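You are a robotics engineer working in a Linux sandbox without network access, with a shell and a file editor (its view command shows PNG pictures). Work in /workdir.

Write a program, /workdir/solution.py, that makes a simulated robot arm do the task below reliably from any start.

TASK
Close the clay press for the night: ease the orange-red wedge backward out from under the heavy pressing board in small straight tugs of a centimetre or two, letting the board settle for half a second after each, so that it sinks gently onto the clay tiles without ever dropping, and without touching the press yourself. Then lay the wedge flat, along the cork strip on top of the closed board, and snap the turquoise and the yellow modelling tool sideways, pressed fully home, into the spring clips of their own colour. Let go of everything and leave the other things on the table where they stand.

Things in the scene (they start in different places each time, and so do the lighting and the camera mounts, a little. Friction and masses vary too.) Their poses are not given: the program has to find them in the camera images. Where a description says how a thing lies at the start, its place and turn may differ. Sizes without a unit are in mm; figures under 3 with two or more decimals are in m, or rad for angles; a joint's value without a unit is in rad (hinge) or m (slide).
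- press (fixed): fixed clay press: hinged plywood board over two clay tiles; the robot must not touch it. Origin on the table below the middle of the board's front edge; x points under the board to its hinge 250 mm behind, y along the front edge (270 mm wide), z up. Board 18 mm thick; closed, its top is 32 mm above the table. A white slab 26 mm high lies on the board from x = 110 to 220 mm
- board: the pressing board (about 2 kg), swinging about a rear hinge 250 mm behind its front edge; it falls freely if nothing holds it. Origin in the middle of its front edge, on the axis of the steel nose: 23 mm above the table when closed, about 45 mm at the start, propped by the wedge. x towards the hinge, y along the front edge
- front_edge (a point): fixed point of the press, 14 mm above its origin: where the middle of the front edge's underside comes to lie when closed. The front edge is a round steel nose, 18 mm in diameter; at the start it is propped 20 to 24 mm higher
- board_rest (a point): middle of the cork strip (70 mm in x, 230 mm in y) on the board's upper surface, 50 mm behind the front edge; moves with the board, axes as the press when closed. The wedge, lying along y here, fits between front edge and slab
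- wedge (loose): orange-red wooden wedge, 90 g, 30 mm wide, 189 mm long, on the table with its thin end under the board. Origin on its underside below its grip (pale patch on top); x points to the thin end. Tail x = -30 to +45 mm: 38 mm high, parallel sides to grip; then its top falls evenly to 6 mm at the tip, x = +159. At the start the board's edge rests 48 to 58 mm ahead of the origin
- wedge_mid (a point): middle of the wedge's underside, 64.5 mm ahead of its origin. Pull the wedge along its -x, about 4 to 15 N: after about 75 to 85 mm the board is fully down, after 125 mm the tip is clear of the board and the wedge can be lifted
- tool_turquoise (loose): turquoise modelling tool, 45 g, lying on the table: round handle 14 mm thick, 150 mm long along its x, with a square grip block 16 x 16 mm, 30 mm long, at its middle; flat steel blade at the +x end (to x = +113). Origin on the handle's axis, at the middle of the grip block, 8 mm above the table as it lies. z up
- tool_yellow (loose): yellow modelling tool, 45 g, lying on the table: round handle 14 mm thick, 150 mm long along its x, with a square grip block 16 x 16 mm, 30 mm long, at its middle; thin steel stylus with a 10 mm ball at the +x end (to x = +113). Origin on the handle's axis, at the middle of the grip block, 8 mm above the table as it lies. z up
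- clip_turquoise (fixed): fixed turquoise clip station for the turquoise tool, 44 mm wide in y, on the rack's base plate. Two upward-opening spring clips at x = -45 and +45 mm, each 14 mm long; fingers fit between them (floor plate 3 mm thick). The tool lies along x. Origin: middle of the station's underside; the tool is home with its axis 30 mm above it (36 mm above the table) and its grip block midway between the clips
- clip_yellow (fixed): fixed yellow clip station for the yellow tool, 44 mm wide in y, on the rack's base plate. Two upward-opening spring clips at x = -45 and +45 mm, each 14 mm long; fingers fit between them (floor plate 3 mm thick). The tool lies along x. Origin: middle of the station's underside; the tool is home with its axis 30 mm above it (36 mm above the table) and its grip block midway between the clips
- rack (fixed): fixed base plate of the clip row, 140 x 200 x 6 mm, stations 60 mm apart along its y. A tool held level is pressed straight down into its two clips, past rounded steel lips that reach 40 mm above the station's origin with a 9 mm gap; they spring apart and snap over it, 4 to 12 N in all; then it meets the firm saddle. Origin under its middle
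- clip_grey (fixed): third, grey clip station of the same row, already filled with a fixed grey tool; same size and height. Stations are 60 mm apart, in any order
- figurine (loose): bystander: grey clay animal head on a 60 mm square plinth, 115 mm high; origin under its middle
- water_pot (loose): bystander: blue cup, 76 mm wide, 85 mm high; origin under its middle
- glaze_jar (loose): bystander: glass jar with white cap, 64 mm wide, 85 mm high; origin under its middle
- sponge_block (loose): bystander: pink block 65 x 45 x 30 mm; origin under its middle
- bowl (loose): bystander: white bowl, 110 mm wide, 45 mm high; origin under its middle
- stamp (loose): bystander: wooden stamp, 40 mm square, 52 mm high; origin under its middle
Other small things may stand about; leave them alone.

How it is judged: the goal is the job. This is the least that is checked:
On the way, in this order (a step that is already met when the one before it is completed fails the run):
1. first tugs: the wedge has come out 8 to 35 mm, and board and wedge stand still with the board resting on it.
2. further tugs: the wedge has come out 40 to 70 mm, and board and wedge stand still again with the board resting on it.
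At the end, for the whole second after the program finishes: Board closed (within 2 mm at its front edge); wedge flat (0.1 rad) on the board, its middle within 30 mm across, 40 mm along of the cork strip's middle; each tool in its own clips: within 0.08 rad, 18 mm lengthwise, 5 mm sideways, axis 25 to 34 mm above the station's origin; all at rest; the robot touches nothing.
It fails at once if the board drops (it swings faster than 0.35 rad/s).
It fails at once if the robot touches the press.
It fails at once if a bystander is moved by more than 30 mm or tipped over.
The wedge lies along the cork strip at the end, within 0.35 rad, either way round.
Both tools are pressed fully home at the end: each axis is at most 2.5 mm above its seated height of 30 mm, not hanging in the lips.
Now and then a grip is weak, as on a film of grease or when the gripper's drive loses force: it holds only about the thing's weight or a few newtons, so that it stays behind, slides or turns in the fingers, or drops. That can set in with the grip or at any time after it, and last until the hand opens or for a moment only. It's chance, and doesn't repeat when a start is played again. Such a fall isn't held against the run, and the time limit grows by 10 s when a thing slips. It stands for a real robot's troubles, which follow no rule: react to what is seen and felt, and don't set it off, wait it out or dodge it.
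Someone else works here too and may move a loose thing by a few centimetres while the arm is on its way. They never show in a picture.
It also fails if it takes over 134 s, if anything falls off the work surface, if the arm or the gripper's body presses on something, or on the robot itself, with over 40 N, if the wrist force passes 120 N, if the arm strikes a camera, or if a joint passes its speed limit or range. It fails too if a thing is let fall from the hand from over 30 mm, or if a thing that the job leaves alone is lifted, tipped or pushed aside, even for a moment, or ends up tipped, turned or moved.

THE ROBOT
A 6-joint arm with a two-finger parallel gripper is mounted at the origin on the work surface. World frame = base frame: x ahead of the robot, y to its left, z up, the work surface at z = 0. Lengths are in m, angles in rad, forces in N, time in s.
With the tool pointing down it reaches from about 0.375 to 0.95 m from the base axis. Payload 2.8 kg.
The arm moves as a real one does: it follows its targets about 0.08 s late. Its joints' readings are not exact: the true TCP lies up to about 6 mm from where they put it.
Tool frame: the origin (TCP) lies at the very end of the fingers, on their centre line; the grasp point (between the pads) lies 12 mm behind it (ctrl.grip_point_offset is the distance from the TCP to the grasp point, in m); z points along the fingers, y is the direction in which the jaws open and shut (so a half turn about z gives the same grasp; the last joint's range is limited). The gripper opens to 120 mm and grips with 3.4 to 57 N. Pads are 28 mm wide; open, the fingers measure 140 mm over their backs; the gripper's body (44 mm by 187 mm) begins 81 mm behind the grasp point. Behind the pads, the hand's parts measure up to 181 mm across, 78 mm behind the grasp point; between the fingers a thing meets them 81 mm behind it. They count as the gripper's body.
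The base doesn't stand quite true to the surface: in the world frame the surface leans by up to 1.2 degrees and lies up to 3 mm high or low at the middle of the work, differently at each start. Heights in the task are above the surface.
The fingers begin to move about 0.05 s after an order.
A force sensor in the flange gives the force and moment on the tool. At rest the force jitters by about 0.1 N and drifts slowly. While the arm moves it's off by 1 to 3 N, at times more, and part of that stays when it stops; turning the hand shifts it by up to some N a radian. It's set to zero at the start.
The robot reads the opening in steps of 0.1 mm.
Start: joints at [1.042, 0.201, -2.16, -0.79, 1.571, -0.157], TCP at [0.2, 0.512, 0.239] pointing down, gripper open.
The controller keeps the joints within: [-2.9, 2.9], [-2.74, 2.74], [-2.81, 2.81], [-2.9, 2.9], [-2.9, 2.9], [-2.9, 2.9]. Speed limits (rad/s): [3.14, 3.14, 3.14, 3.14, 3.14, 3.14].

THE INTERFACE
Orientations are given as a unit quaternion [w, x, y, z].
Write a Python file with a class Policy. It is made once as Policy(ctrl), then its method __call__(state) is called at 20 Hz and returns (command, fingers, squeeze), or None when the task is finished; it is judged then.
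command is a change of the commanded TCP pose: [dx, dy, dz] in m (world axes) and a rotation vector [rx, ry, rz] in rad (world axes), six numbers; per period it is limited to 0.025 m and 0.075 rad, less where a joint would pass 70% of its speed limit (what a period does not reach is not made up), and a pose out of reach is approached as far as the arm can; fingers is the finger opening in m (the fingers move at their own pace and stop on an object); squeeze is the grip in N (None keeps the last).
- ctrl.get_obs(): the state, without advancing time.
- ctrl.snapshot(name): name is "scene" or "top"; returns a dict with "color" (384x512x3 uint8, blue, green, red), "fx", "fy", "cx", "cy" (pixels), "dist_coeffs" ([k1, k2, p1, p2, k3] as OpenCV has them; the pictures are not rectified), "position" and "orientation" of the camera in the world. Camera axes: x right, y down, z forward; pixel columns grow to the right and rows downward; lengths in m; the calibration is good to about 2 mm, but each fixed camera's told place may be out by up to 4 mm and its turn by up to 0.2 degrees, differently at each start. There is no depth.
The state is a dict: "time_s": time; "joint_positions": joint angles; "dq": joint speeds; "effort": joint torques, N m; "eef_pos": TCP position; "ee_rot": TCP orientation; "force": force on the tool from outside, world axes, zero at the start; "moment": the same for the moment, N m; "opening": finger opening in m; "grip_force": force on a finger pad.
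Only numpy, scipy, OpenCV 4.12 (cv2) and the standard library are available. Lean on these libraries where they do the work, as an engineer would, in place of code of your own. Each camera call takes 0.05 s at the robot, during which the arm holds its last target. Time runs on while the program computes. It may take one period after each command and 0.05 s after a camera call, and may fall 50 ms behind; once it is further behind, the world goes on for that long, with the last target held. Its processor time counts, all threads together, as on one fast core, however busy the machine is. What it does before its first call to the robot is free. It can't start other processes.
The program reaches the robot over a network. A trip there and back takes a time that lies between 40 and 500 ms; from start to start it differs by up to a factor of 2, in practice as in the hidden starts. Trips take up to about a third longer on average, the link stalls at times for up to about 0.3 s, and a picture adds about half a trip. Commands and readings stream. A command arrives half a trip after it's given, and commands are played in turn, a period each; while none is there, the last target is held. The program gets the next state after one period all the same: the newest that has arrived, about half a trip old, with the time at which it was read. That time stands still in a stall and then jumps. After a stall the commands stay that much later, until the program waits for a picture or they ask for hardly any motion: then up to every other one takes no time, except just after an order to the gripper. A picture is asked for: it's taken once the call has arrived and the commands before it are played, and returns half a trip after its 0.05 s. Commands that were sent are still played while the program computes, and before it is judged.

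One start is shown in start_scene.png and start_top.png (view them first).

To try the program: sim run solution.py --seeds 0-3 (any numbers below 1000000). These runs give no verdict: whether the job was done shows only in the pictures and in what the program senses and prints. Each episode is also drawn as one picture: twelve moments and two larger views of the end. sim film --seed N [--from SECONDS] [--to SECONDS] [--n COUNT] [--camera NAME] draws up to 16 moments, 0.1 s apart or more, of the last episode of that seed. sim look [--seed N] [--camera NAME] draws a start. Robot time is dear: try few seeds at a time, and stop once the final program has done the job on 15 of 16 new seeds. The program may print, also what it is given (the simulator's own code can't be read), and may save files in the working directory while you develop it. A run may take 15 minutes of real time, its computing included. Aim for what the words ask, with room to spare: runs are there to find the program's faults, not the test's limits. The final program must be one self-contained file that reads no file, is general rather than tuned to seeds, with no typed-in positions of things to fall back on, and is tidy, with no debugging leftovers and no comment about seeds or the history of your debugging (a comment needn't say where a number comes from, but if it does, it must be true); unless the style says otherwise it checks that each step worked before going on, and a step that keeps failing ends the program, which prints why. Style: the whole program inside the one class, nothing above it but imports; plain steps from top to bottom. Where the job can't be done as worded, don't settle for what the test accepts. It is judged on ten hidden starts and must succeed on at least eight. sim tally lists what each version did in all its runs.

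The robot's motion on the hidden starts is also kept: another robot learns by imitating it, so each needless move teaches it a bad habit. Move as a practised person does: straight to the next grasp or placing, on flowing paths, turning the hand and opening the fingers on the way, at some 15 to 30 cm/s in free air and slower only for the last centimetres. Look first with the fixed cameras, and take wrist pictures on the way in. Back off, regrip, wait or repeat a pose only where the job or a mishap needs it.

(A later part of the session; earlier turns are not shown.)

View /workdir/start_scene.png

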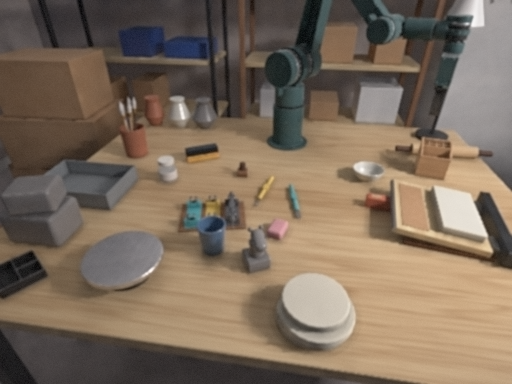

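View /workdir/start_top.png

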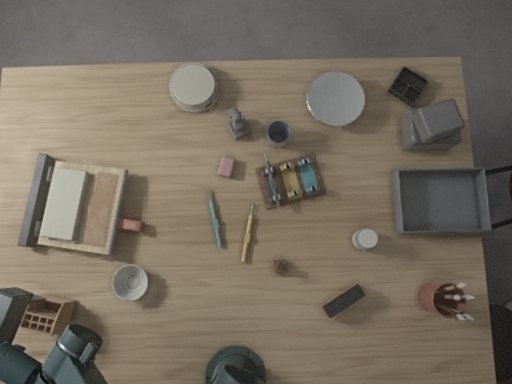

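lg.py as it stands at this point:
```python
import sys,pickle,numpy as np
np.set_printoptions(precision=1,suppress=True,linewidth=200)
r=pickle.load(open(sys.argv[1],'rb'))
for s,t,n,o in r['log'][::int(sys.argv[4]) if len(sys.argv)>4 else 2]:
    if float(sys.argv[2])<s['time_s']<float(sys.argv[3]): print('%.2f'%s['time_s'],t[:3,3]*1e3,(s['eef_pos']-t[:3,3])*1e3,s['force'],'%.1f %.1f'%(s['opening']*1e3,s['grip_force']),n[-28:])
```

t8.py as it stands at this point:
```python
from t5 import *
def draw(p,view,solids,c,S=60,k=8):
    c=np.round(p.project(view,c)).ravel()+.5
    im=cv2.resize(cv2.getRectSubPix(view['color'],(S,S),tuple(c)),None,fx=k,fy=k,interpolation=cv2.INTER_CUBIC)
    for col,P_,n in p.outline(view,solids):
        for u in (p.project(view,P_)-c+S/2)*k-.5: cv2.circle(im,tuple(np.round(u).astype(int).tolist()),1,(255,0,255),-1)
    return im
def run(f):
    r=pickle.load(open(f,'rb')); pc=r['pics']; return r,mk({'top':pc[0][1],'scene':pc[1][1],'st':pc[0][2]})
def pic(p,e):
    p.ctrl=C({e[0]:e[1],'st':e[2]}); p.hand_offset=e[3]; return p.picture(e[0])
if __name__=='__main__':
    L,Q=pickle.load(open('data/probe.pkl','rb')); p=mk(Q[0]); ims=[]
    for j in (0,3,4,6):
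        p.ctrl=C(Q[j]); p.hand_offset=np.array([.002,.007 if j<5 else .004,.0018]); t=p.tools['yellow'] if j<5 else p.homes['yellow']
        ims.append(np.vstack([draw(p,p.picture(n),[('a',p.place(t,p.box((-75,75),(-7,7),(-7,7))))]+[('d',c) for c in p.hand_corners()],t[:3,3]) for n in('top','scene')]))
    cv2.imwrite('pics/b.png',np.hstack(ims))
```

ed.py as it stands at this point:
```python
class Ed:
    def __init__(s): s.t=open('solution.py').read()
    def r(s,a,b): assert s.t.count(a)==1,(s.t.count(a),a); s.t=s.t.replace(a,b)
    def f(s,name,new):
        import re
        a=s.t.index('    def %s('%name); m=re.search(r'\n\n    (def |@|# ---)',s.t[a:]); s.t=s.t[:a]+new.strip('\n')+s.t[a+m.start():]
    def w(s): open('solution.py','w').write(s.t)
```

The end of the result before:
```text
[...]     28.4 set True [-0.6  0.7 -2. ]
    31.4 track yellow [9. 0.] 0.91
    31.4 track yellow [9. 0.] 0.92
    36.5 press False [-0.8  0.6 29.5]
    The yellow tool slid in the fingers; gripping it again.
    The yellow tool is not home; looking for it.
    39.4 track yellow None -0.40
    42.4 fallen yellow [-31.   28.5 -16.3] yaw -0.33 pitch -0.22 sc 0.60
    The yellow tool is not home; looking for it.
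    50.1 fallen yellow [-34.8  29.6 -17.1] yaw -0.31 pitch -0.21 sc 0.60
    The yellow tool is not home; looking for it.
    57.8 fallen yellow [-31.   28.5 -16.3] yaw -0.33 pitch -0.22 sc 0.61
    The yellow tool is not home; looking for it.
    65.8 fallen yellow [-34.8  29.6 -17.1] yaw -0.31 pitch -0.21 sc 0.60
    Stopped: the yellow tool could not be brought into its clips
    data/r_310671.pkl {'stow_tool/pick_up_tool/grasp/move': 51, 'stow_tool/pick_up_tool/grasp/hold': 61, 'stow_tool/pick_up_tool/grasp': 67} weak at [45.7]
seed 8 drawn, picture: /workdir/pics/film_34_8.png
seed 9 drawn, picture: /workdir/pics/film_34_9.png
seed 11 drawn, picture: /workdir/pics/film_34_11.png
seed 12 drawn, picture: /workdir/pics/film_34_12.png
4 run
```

```bash
cd /workdir; python3 lg.py data/r_335106.pkl 21 29 5; python3 lg.py data/r_335106.pkl 64.5 66.6;  python3 lg.py data/r_305196.pkl 35.6 37.2; python3 lg.py data/r_305196.pkl 52 53.3;  python3 lg.py data/r_349116.pkl 54.5 56.4; cat > t14.py <<'E'
from t8 import *; import sys
ims=[]
for f in sys.argv[1:]:
    r,p=run(f); pc=r['pics']
    for e in [e for e in r['ev'] if e[0]=='fallen' and e[3]!='red'][:1]:
        j=e[1]-2; p.hand_offset=pc[j][3]; p.ctrl=C({'top':pc[j][1],'scene':pc[j+1][1],'st':pc[j][2]}); p.state=pc[j][2]; p.target=p.reading()
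        g=p.find_fallen(e[3])
        try:
            while 1: next(g)
        except StopIteration as x: t=x.value
        d=np.linalg.inv(p.homes[e[3]])@t; print(d[:3,3]*1e3,-d[2,0])
        ims.append(np.vstack([draw(p,p.picture(n),[('a',p.place(t,p.tool_corners))],t[:3,3],S=80,k=6) for n in('top','scene')]))
cv2.imwrite('pics/a.png',np.hstack(ims))
E
for i in 349116 335106 305196 310671; do cp data/r_$i.pkl data/drop$i.pkl; done; python3 t14.py data/drop{349116,335106,305196,310671}.pkl
```

View /workdir/pics/a.png

```text
21.23 [ 504.8 -241.9   24.2] [ 0.2  0.3 12.4] [-3.8 -2.  -0.8] 24.0 0.0 tool/pick_up_tool/grasp/move
21.48 [ 504.6 -241.8   19.3] [ 0.1  0.4 11.2] [-4.  -2.2 -0.1] 24.0 0.0 tool/pick_up_tool/grasp/move
21.73 [ 504.6 -241.8   16. ] [0.  0.4 8.3] [-3.9 -2.2 -0.3] 24.0 0.0 tool/pick_up_tool/grasp/move
21.96 [ 504.6 -241.8   15.1] [-0.  -0.4  4.9] [-5.3 -2.5  6.2] 24.0 2.7 tool/pick_up_tool/grasp/move
22.23 [ 504.6 -241.8   15.1] [ 2.1 -2.9  4.3] [-8.4 -1.5 17.7] 24.0 8.9 stow_tool/pick_up_tool/grasp
22.48 [ 504.6 -241.8   15.1] [ 2.5 -3.5  2.8] [-2.9 -6.7  6.6] 24.0 3.8 stow_tool/pick_up_tool/grasp
22.70 [ 504.6 -241.8   15.1] [ 1.3 -8.5  3.7] [ -5.  -14.5   9.1] 10.2 27.7 stow_tool/release
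22.98 [ 504.6 -241.8   15.1] [ 1.3 -8.5  3.7] [ -5.2 -13.8   8.6] 10.2 27.6 stow_tool/release
23.21 [ 504.6 -241.8   15.1] [ 1.9 -6.3  3.3] [-4.9 -7.1  8.1] 16.4 4.8 stow_tool/release
23.48 [ 504.6 -241.8   51. ] [  1.3  -3.7 -34.6] [-4.3 -4.7  1.3] 24.0 1.7 llen/find_fallen/travel/move
23.73 [ 505.1 -234.8  114.7] [  0.7 -10.5 -98.4] [-3.4 -7.2  2.6] 24.0 2.7 llen/find_fallen/travel/move
23.98 [ 508.1 -194.9  141.3] [ -6.9 -44.6 -98.7] [-3.  -3.5 -2. ] 24.0 0.0 llen/find_fallen/travel/move
24.23 [ 513.  -130.1  141. ] [  -9.  -103.6  -30.4] [-3.9 -3.2 -1. ] 24.0 0.0 llen/find_fallen/travel/move
24.48 [518.8 -52.6 140.7] [ -11.5 -142.9   -2.3] [-2.7 -3.7  0.3] 24.0 0.0 llen/find_fallen/travel/move
24.73 [524.7  25.3 140.3] [ -15.6 -155.    -5.4] [-3.1 -2.  -0.6] 24.0 0.0 llen/find_fallen/travel/move
24.98 [529.7  91.7 140. ] [ -14.7 -141.8   -5.4] [-3.5 -2.2 -0.7] 24.0 0.0 llen/find_fallen/travel/move
25.22 [532.9 134.1 139.8] [ -15.7 -111.4   -5. ] [-4.2 -1.5 -2.1] 24.0 0.0 llen/find_fallen/travel/move
25.48 [533.5 142.3 139.7] [ -8.7 -49.3  -2.3] [-3.8 -1.8  0.9] 24.0 0.0 ool/pick_up_tool/travel/move
27.04 [531.2 115.2 137.1] [ 2.1 28.6  2.2] [-4.  -2.2 -0.2] 24.0 0.0 ool/pick_up_tool/travel/move
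27.25 [526.4  58.9 131.7] [ 6.9 84.9  7.6] [-4.2 -2.3 -0.2] 24.0 0.0 ool/pick_up_tool/travel/move
27.50 [520.1 -14.6 124.5] [ 10.6 131.3   9.9] [-4.6 -1.2  0.4] 24.0 0.0 ool/pick_up_tool/travel/move
27.79 [513.4 -93.4 116.9] [ 11.2 142.2   9.8] [-4.9 -6.8 -0.8] 24.0 0.0 ool/pick_up_tool/travel/move
28.03 [ 507.2 -165.6  109.9] [ 14.3 153.3  15.6] [-4.3 -2.1 -0.6] 24.0 0.0 ool/pick_up_tool/travel/move
28.28 [ 502.7 -219.1  104.7] [ 10.  128.   12.2] [-3.  -3.3 -0.7] 24.0 0.0 ool/pick_up_tool/travel/move
28.50 [ 500.7 -241.9   96.9] [ 4.1 88.2 12.4] [-3.7 -2.6 -0.4] 24.0 0.0 ool/pick_up_tool/travel/move
28.78 [ 500.7 -242.1   87.5] [ 0.3 24.4 17.2] [-3.3 -2.5  0.5] 24.0 0.0 locate_hand/locate_hand/hold
64.54 [499.4 -76.8   5.9] [ 0.6 -0.1  6.6] [-2.9 -2.2 -0. ] 38.0 0.0 tool/pick_up_tool/grasp/hold
64.66 [499.4 -76.8   5.9] [ 0.3 -0.   3.8] [-3.5 -3.  -0.1] 38.0 0.0 stow_tool/pick_up_tool/grasp
64.74 [499.4 -76.8   5.9] [0.1 0.  1.8] [-3.2 -2.9  0.5] 38.0 0.0 stow_tool/pick_up_tool/grasp
64.79 [499.4 -76.8   5.9] [-0.   0.1  0.8] [-3.3 -3.3  0.2] 38.0 0.0 stow_tool/pick_up_tool/grasp
64.96 [499.4 -76.8   5.9] [-0.2  0.1 -0.4] [-3.4 -2.2  0.3] 38.0 0.0 stow_tool/pick_up_tool/grasp
65.04 [499.4 -76.8   5.9] [-0.1  0.1 -0.4] [-3.  -2.4 -0. ] 37.6 0.0 stow_tool/pick_up_tool/grasp
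65.15 [499.4 -76.8   5.9] [-0.1  0.  -0.4] [-4.4 -4.4  0.4] 16.0 1.2 stow_tool/pick_up_tool/grasp
65.26 [499.4 -76.8   7.7] [-0.1  0.1 -2.1] [-3.6 -2.7  0. ] 15.7 35.0 w_tool/clip_tool/travel/move
65.30 [499.4 -76.8  19.7] [ -0.1   0.1 -14.2] [-3.4 -2.5 -0.5] 15.7 35.0 w_tool/clip_tool/travel/move
65.45 [499.4 -76.8  38.6] [ -0.1   0.1 -33. ] [-3.2 -2.4 -0. ] 16.0 1.7 w_tool/clip_tool/travel/move
65.55 [499.3 -80.5  58.8] [ -0.    3.8 -53.2] [-3.2 -2.6 -0.1] 16.0 1.1 w_tool/clip_tool/travel/move
65.62 [499.  -95.3  74.9] [  0.3  18.5 -69.4] [-3.5 -2.4 -0.2] 16.0 1.1 w_tool/clip_tool/travel/move
65.75 [ 498.4 -118.6   81.5] [  0.9  41.7 -72.6] [-4.4 -2.1 -3.1] 16.0 1.1 w_tool/clip_tool/travel/move
65.84 [ 498.1 -132.5   81.5] [  3.9  54.8 -57.6] [-3.5 -2.5 -2.4] 4.4 0.0 stow_tool/release
65.96 [ 498.1 -132.5   81.5] [  4.6  54.6 -33.6] [-4.   0.2 -0.7] 0.5 0.0 stow_tool/release
66.03 [ 498.1 -132.5   81.5] [  5.1  49.  -18.3] [-3.3  0.2 -1.6] 0.5 0.0 stow_tool/release
66.13 [ 498.1 -132.5   81.5] [ 3.5 34.1 -4.6] [-3.5 -0.3  0. ] 0.5 0.0 stow_tool/release
66.26 [ 498.1 -132.5   81.5] [ 0.3  4.7 -1. ] [-4.3 -6.2  0.4] 0.8 0.0 stow_tool/release
66.35 [ 498.1 -132.5   81.5] [-0.   1.1 -1. ] [-3.8 -1.8  0.2] 18.1 0.0 stow_tool/release
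66.44 [ 498.1 -132.5   83.1] [-0.9  1.1 -3.4] [-3.8 -2.1 -0.2] 34.7 0.0 ool/pick_up_tool/travel/move
35.62 [557.3 -53.2  -2.2] [-0.  -0.2 -0.2] [-2.   2.2  0.5] 38.0 0.0 stow_tool/pick_up_tool/grasp
35.73 [557.3 -53.2  -2.2] [ 0.  -0.2 -0.2] [-2.   2.1  0.6] 31.8 0.0 stow_tool/pick_up_tool/grasp
35.79 [557.3 -53.2  -2.2] [-0.  -0.2 -0.2] [-2.2  1.8  0.3] 18.2 0.0 stow_tool/pick_up_tool/grasp
35.92 [557.3 -53.2  -0.4] [-0.  -0.2 -2. ] [-2.1  2.   0.6] 15.8 35.0 w_tool/clip_tool/travel/move
36.02 [557.3 -53.2  11.6] [ -0.   -0.2 -14. ] [-1.7  1.6  0.6] 16.0 4.6 w_tool/clip_tool/travel/move
36.12 [557.3 -53.2  30.4] [ -0.   -0.2 -32.8] [-1.9  1.3  0.6] 16.0 1.0 w_tool/clip_tool/travel/move
36.22 [556.5 -55.8  50.6] [  0.8   2.4 -53. ] [-2.   1.5  0.7] 16.0 1.0 w_tool/clip_tool/travel/move
36.30 [553.1 -66.5  66.6] [  4.2  13.  -69. ] [-1.8  1.5  0.5] 16.0 1.0 w_tool/clip_tool/travel/move
36.38 [547.6 -83.9  73. ] [  9.4  30.5 -74.6] [-2.   1.7 -1.3] 16.0 1.0 w_tool/clip_tool/travel/move
36.53 [544.2 -94.8  73. ] [ 15.6  40.6 -49.4] [-1.6  1.9 -0.4] 3.9 0.0 stow_tool/release
36.62 [544.2 -94.8  73. ] [ 16.   40.6 -31.7] [-2.4  0.9 -0. ] 0.7 0.0 stow_tool/release
36.73 [544.2 -94.8  73. ] [14.5 33.6 -9.6] [-1.   1.9  2.4] 0.5 0.0 stow_tool/release
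36.79 [544.2 -94.8  73. ] [12.5 25.2 -2.2] [-1.2  1.3  1.4] 0.5 0.0 stow_tool/release
36.90 [544.2 -94.8  73. ] [5.8 4.4 1. ] [-3.2 -2.1  0.1] 1.5 0.0 stow_tool/release
36.98 [544.2 -94.8  73. ] [ 2.6  1.9 -0.7] [-1.9  2.4 -0.3] 18.1 0.0 stow_tool/release
52.01 [ 474.4 -328.3   27.9] [-0.2  0.4 -0.3] [-1.1  2.1  0.5] 24.0 0.0 stow_tool/pick_up_tool/grasp
52.11 [ 474.4 -328.3   27.9] [-0.2  0.4 -0.5] [-1.   1.7  1. ] 24.0 0.0 stow_tool/pick_up_tool/grasp
52.20 [ 474.4 -328.3   27.9] [-0.1  0.4 -0.5] [-0.9  1.9  1. ] 24.0 0.0 stow_tool/pick_up_tool/grasp
52.32 [ 474.4 -328.3   27.9] [ 0.2  0.2 -0.1] [-0.7  2.2  2.8] 19.8 34.6 stow_tool/pick_up_tool/grasp
52.39 [ 474.4 -328.3   27.9] [ 0.2  0.2 -0.2] [-0.3  2.1  2.5] 19.8 34.6 stow_tool/pick_up_tool/grasp
52.50 [ 474.4 -328.3   27.9] [ 0.1  0.3 -0.2] [-0.1  2.1  2.3] 19.8 34.6 stow_tool/pick_up_tool/grasp
52.60 [ 474.4 -328.3   27.9] [ 0.1  0.3 -0.2] [-0.3  2.4  1.9] 19.8 34.6 stow_tool/pick_up_tool/grasp
52.70 [ 474.4 -328.3   27.9] [ 0.1  0.3 -0.2] [-0.3  2.1  2. ] 19.8 34.6 stow_tool/pick_up_tool/grasp
52.77 [ 474.4 -328.3   27.9] [ 0.1  0.3 -0.2] [-0.5  1.9  2.2] 19.8 34.6 stow_tool/pick_up_tool/grasp
52.91 [ 474.4 -328.3   27.9] [ 0.1  0.3 -0.2] [-0.1  2.2  2. ] 19.8 34.6 stow_tool/pick_up_tool/grasp
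53.02 [ 474.4 -328.3   27.9] [ 0.1  0.3 -0.2] [-0.5  2.1  1.9] 19.8 34.6 stow_tool/pick_up_tool/grasp
53.09 [ 474.4 -328.3   27.9] [ 0.1  0.3 -0.2] [-0.3  2.1  2.3] 19.8 34.6 stow_tool/pick_up_tool/grasp
53.21 [ 474.4 -328.3   27.9] [ 0.1  0.3 -0.2] [-0.1  2.1  2.1] 19.8 34.6 stow_tool/pick_up_tool/grasp
54.54 [ 472.3 -423.7   32.7] [-0.6  1.1  7.8] [-2.2  7.3 -0.2] 24.0 0.0 tool/pick_up_tool/grasp/move
54.62 [ 472.2 -423.7   32. ] [-0.8  1.3  6.7] [-1.2  7.3 -0.1] 24.0 0.0 tool/pick_up_tool/grasp/move
54.71 [ 472.2 -423.7   31.8] [-1.   1.5  4.9] [-1.5  7.1 -0.3] 24.0 0.0 tool/pick_up_tool/grasp/move
54.84 [ 472.2 -423.7   31.8] [-1.2  1.8  2.4] [-2.2  7.6  0.5] 24.0 0.0 tool/pick_up_tool/grasp/hold
54.92 [ 472.2 -423.7   31.8] [-1.2  1.5  1.5] [-2.6  7.4  1.4] 24.0 0.4 stow_tool/pick_up_tool/grasp
55.01 [ 472.2 -423.7   31.8] [-0.7  0.9  0.8] [-2.2  7.6  1.8] 24.0 0.5 stow_tool/pick_up_tool/grasp
55.14 [ 472.2 -423.7   31.8] [-0.5  0.4  0. ] [-2.5  6.6  2.6] 24.0 0.8 stow_tool/pick_up_tool/grasp
55.22 [ 472.2 -423.7   31.8] [-0.4  0.3 -0.3] [-2.6  7.1  2.5] 24.0 0.7 stow_tool/pick_up_tool/grasp
55.30 [ 472.2 -423.7   31.8] [-0.3  0.5 -0.5] [-2.3  7.4  2. ] 24.0 0.5 stow_tool/pick_up_tool/grasp
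55.41 [ 472.2 -423.7   31.8] [-0.6 -0.2 -0.5] [-2.1  5.9  0.6] 19.6 30.7 stow_tool/pick_up_tool/grasp
55.54 [ 472.2 -423.7   31.8] [-0.6 -0.2 -0.4] [-1.8  5.7  0.2] 19.6 30.6 stow_tool/pick_up_tool/grasp
55.62 [ 472.2 -423.7   31.8] [-0.6 -0.2 -0.4] [-1.9  5.4  0.4] 19.6 30.7 stow_tool/pick_up_tool/grasp
55.72 [ 472.2 -423.7   31.8] [-0.6 -0.2 -0.4] [-1.7  5.6  0.1] 19.6 30.7 stow_tool/pick_up_tool/grasp
55.83 [ 472.2 -423.7   31.8] [-0.6 -0.2 -0.4] [-1.6  5.8  0.4] 19.6 30.6 stow_tool/pick_up_tool/grasp
55.92 [ 472.2 -423.7   31.8] [-0.6 -0.2 -0.4] [-1.7  5.7  0.4] 19.6 30.6 stow_tool/pick_up_tool/grasp
56.02 [ 472.2 -423.7   31.8] [-0.6 -0.2 -0.4] [-1.7  5.8  0.5] 19.6 30.6 stow_tool/pick_up_tool/grasp
56.14 [ 472.2 -423.7   31.8] [-0.6 -0.2 -0.4] [-1.7  5.6  0.4] 19.6 30.6 stow_tool/pick_up_tool/grasp
56.23 [ 472.2 -423.7   31.8] [-0.6 -0.2 -0.4] [-1.9  5.7  0.7] 19.6 30.7 stow_tool/pick_up_tool/grasp
56.34 [ 472.2 -423.7   31.8] [-0.6 -0.2 -0.5] [-2.1  5.1  0.6] 19.6 30.7 stow_tool/pick_up_tool/grasp
56.38 [ 472.2 -423.7   33.6] [-0.6 -0.2 -2.2] [-2.4  5.4  0.6] 19.6 30.7 llen/find_fallen/travel/move
56.38 [ 472.2 -423.7   46.1] [ -0.6  -0.2 -14.7] [-2.4  5.4  0.6] 19.6 30.7 llen/find_fallen/travel/move
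[3.4 3.6 3.7] 0.037677329692704424
[  1.3 -24.1 -19.4] 0.01570907932751916
[ -1.5 -12.6   2. ] 0.22388822749600362
[-31.   28.5 -16.3] -0.22173049935897807
```

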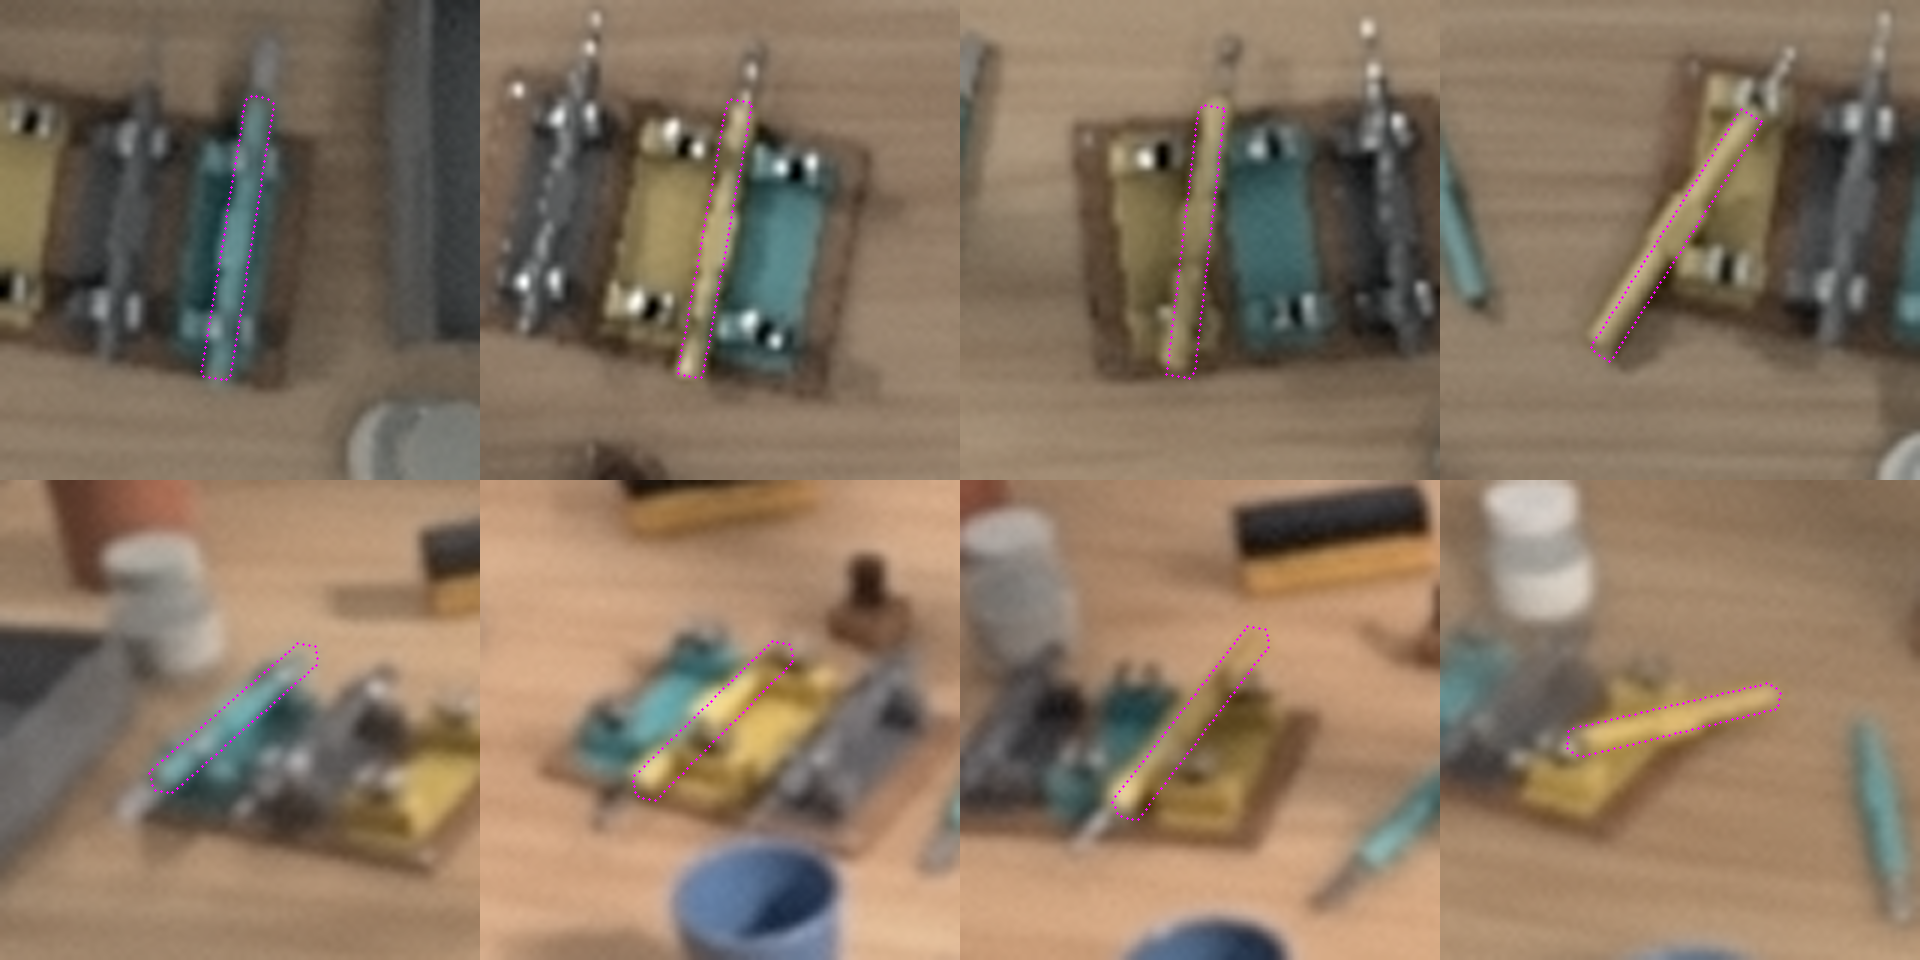

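```bash
cd /workdir; python3 lg.py data/r_335106.pkl 41 51 6; python3 - <<'E'
from ed import *; e=Ed()
e.f('choose_tool_grip','''
    def choose_tool_grip(self, colour):
        """The hand pose for a tool, and an opening that keeps the fingers off the rack and the other tools."""
        goal = self.easier_way_round(self.tools[colour]) @ self.pose(self.TOOL_GRIP)
        others = np.array([self.homes["grey"], *(tool for name, tool in self.tools.items() if name != colour)])
        axes = np.vstack(self.place(others, self.tool_axis))
        for opening in (self.TOOL_OPENING, 0.030):
            span = opening * 500 + 11
            tips = self.place(goal, self.box((-15, 0, 15), (-span, 9 - span, span - 9, span), (2,)))
            if self.headroom(tips).min() > 0 and cdist(tips[:, :2], axes[:, :2]).min() > 0.01:
                return goal, opening
        return goal, 0.025
''')
e.r('''        self.wedge = self.find_propping_wedge(list(self.start_views.values()))
''','''        self.wedge = self.find_propping_wedge(list(self.start_views.values()))
        self.homes["grey"] = self.rack @ self.pose([0, -sum(stations.values()), 0.036])
''')
e.r('''(yield from self.clip_tool(colour)):
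                return
''','''(yield from self.clip_tool(colour)):
                self.tools[colour] = self.homes[colour]
                return
''')
e.r('''        stop = yield from self.press_down(goal, 0.018)
''','''        stop = yield from self.press_down(goal, 0.018)
        if self.hand_empty() and self.distance(self.hand_now(), goal) > 0.018:
            return False
''')
e.r('def grasp(self, goal, width,','def grasp(self, goal, widths,'); e.r('whether they hold this width','whether they stop between the widths')
e.r('openings[-3] < width + 0.003','openings[-3] < widths[1]'); e.r('abs(self.state["opening"] - width) < 0.003','widths[0] < self.state["opening"] < widths[1]')
e.r('self.pose(self.WEDGE_GRIP), 0.030)','self.pose(self.WEDGE_GRIP), self.WEDGE_WIDTHS)'); e.r('self.grasp(goal, 0.030)','self.grasp(goal, self.WEDGE_WIDTHS, 0.025)'); e.r('self.grasp(goal, 0.016,','self.grasp(goal, self.TOOL_WIDTHS,')
e.r('''0.054, 0.038\n''','''0.054, 0.038\n    WEDGE_WIDTHS, TOOL_WIDTHS = (0.027, 0.035), (0.013, 0.0235)  # a rolled tool is gripped across its corners\n''')
e.w()
E
(cat solution.py; echo "VERB=0;SALT=0"; cat devtail.py injtail.py) > dev.py; sim run dev.py --seeds 11-13 | grep -v offset
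```

```text
41.25 [539.5 103.7  18.3] [ 0.7 14.4 -0.9] [-1.7 -1.9 -1.5] 29.9 34.7 draw_wedge/tug_wedge/move
41.52 [539.3 102.   18.3] [ 2.2 11.1 -0.9] [-0.1  1.2 -8.2] 29.9 34.7 draw_wedge/tug_wedge/hold
42.40 [539.3 102.   18.3] [ 0.3  0.2 -0.6] [ 2.4  0.4 -1. ] 29.8 35.0 draw_wedge/release
42.70 [539.3 102.   18.3] [-0.4  0.3 -0.5] [-0.3  1.4 -0.3] 33.1 0.0 draw_wedge/release
43.00 [539.3 102.   18.3] [-0.5  0.4 -0.4] [-0.1  1.1 -0.3] 53.9 0.0 draw_wedge/grasp
43.28 [539.3 102.   18.3] [-0.7  0.3 -0.6] [ 0.2  1.  -0.7] 54.1 0.0 draw_wedge/grasp
43.60 [539.3 101.5  18.3] [-0.6  0.3 -0.6] [-0.  -0.4  0.3] 29.8 34.9 draw_wedge/tug_wedge/move
43.84 [538.1  89.   18.3] [ 0.7 13.1 -0.6] [ 0.8  0.3 -0.8] 30.0 6.4 draw_wedge/tug_wedge/move
44.15 [537.8  85.4  18.3] [ 0.6 14.9 -0.7] [ 2.4  1.4 -0.8] 30.0 6.4 draw_wedge/tug_wedge/hold
44.98 [537.8  85.4  18.3] [-1.2  0.4 -1.1] [-1.2  0.8 -1.1] 30.0 6.4 draw_wedge/release
45.35 [537.8  85.4  18.3] [-1.1  0.4 -1. ] [-1.1  0.8 -0.4] 30.0 6.4 draw_wedge/release
45.63 [538.4  91.7  18.3] [-0.7 -5.9  0.1] [ 0.   0.6 -0.1] 53.8 0.0 draw_wedge/grasp/move
45.92 [539.2 100.1  18.3] [ -1.5 -14.4   0.1] [-0.1  0.5 -0.1] 54.1 0.0 draw_wedge/grasp/hold
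46.25 [539.2 100.1  18.3] [ 1.3 -4.   1.6] [-0.9  2.  -0.3] 54.1 0.0 draw_wedge/grasp
46.54 [539.2 100.1  18.3] [ 0.7 -0.1  1. ] [-0.1  0.1 -0.2] 38.4 0.0 draw_wedge/grasp
46.83 [538.6  94.2  18.3] [1.1 5.4 0.9] [-2.2 -1.4  2.4] 29.8 34.9 draw_wedge/tug_wedge/move
47.13 [537.6  83.8  18.4] [ 2.1 15.8  0.8] [-4.3 -3.1  9. ] 29.8 34.9 draw_wedge/tug_wedge/move
47.40 [537.6  83.8  18.4] [ 3.2 12.9  0.8] [-0.9  3.5  4.5] 29.8 34.9 draw_wedge/tug_wedge/hold
48.23 [536.9  75.4  18.6] [ 3.9 13.4  0.6] [0.1 3.7 7.5] 29.8 34.9 draw_wedge/tug_wedge/move
48.52 [536.1  67.5  18.9] [ 4.7 20.9  0.4] [0.3 4.4 7.7] 29.8 34.9 draw_wedge/tug_wedge/hold
48.84 [536.1  67.5  18.9] [4.  7.5 0.5] [ 0.1  4.2 11.2] 29.8 35.0 draw_wedge/tug_wedge/hold
49.68 [535.1  56.7  19.4] [ 4.9 16.1 -0.1] [-0.3  4.5 12.2] 29.8 35.0 draw_wedge/tug_wedge/move
50.00 [534.6  51.2  19.7] [ 5.4 19.8 -0.3] [ 0.5  5.5 13. ] 29.8 35.0 draw_wedge/tug_wedge/hold
50.27 [534.5  50.7  19.8] [ 4.7  8.6 -0.3] [ 0.2  6.6 17.5] 29.8 35.0 draw_wedge/tug_wedge/move
seed 11: ran (51.54 s, 0.93 s of it while the program computed)
  peaks (forces smoothed over 0.04 s; joint_speed as a share of its limit): {'wrist_N': 58.07, 'joint_speed': 0.58}
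  printed:
    0.8 plane [ 4.7 -6.3 -7.5] wedge [-47.8 -38.3   0. ] 0.001
    {'lay_wedge': 15, 'clip_tool': 40}
    The wedge has slipped; looking for it.
    20.3 track red None -0.40
    23.2 fallen red [-173.3  -34.1   -0. ] yaw -0.14 pitch 0.00 sc 0.55
    31.3 set True [ 0.   0.5 -1.8]
    34.2 track yellow [0. 3.] 0.92
    34.2 track yellow [0. 3.] 0.90
    40.2 press True [ 0.3 -0.4  4.2]
    42.3 track turquoise [1.5 1.5] 0.88
    42.3 track turquoise [1.5 1.5] 0.85
    48.4 press True [ 0.2 -0.  -2.1]
    50.1 track red [ 4.4 -1.4] 0.83
    data/r_305196.pkl {'stow_tool/clip_tool/press_down/press_down/move': 31, 'stow_tool/clip_tool/release': 49} weak at [38.9]
seed 12: ran (49.47 s, 0.88 s of it while the program computed)
  peaks (forces smoothed over 0.04 s; joint_speed as a share of its limit): {'wrist_N': 83.28, 'joint_speed': 0.53}
  printed:
    0.7 plane [ 18.1  -9.4 -12.9] wedge [-58.2  10.8   0.1] 0.002
    {'lay_wedge': 29, 'clip_tool': 41}
    18.4 set True [ 1.1 -0.9  4.9]
    21.5 track yellow [9. 0.] 0.92
    21.5 track yellow [9. 0.] 0.92
    26.4 press False [-0.4 -0.6 44.3]
    The yellow tool is not home; looking for it.
    27.4 track yellow None -0.40
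    30.6 fallen yellow [-28.7  44.1 -10.7] yaw -0.58 pitch -0.30 sc 0.65
    38.5 press True [-0.3  0.6  6.9]
    40.7 track turquoise [2.9 0.1] 0.84
    40.7 track turquoise [2.9 0.1] 0.84
    46.5 press True [-0.4  2.1 -0.2]
    48.1 track red [-6.  0.] 0.58
    data/r_310671.pkl {'lay_wedge/set_down/set_down/release': 59, 'stow_tool/pick_up_tool/grasp/hold': 33, 'stow_tool/pick_up_tool/grasp': 37, 'stow_tool/clip_tool/press_down/press_down/move': 50, 'stow_tool/clip_tool/release': 71} weak at [17.7]
seed 13: ran (37.51 s, 0.57 s of it while the program computed)
  peaks (forces smoothed over 0.04 s; joint_speed as a share of its limit): {'wrist_N': 67.86, 'joint_speed': 0.6}; upsets: ['tool_turquoise was moved 32 mm at 12.9 s']
  printed:
    1.2 plane [-5.7  4.7  6.1] wedge [-50.1   9.8  -0. ] -0.001
    {'lay_wedge': 43, 'clip_tool': 40}
    24.7 set True [-0.2  0.2 -1.9]
    28.7 track turquoise [-11.5 -31.5] 0.88
    28.7 track turquoise [-6.  -1.5] 0.84
    The turquoise tool has been moved.
    34.6 press False [-0.2  1.1 14. ]
    The turquoise tool slid in the fingers; gripping it again.
    Traceback (most recent call last):
      File "/workdir/dev.py", line 807, in __call__
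        try: r=super().__call__(st)
               ~~~~~~~~~~~~~~~~^^^^
      File "/workdir/dev.py", line 55, in __call__
        return next(self.steps, None)
      File "/workdir/dev.py", line 74, in job
        yield from self.stow_tool(colour)
      File "/workdir/dev.py", line 211, in stow_tool
        if (yield from self.pick_up_tool(colour)) and (yield from self.clip_tool(colour)):
                                                       ^^^^^^^^^^^^^^^^^^^^^^^^^^^^^^^^^
      File "/workdir/dev.py", line 269, in clip_tool
        if not (yield from self.grasp(self.raised(goal, 0.003), 0.016)):
                ^^^^^^^^^^^^^^^^^^^^^^^^^^^^^^^^^^^^^^^^^^^^^^^^^^^^^^
      File "/workdir/dev.py", line 318, in grasp
        while len(openings) < 30 and not (len(openings) > 2 and openings[-3] < widths[1]):
                                                                               ~~~~~~^^^
    TypeError: 'float' object is not subscriptable
    
    data/r_357862.pkl {'lay_wedge/set_down/set_down/release': 43, 'stow_tool/clip_tool/release': 59} weak at [23.7]
seed 11 drawn, picture: /workdir/pics/film_37_11.png
seed 12 drawn, picture: /workdir/pics/film_37_12.png
seed 13 drawn, picture: /workdir/pics/film_37_13.png
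3 run
```

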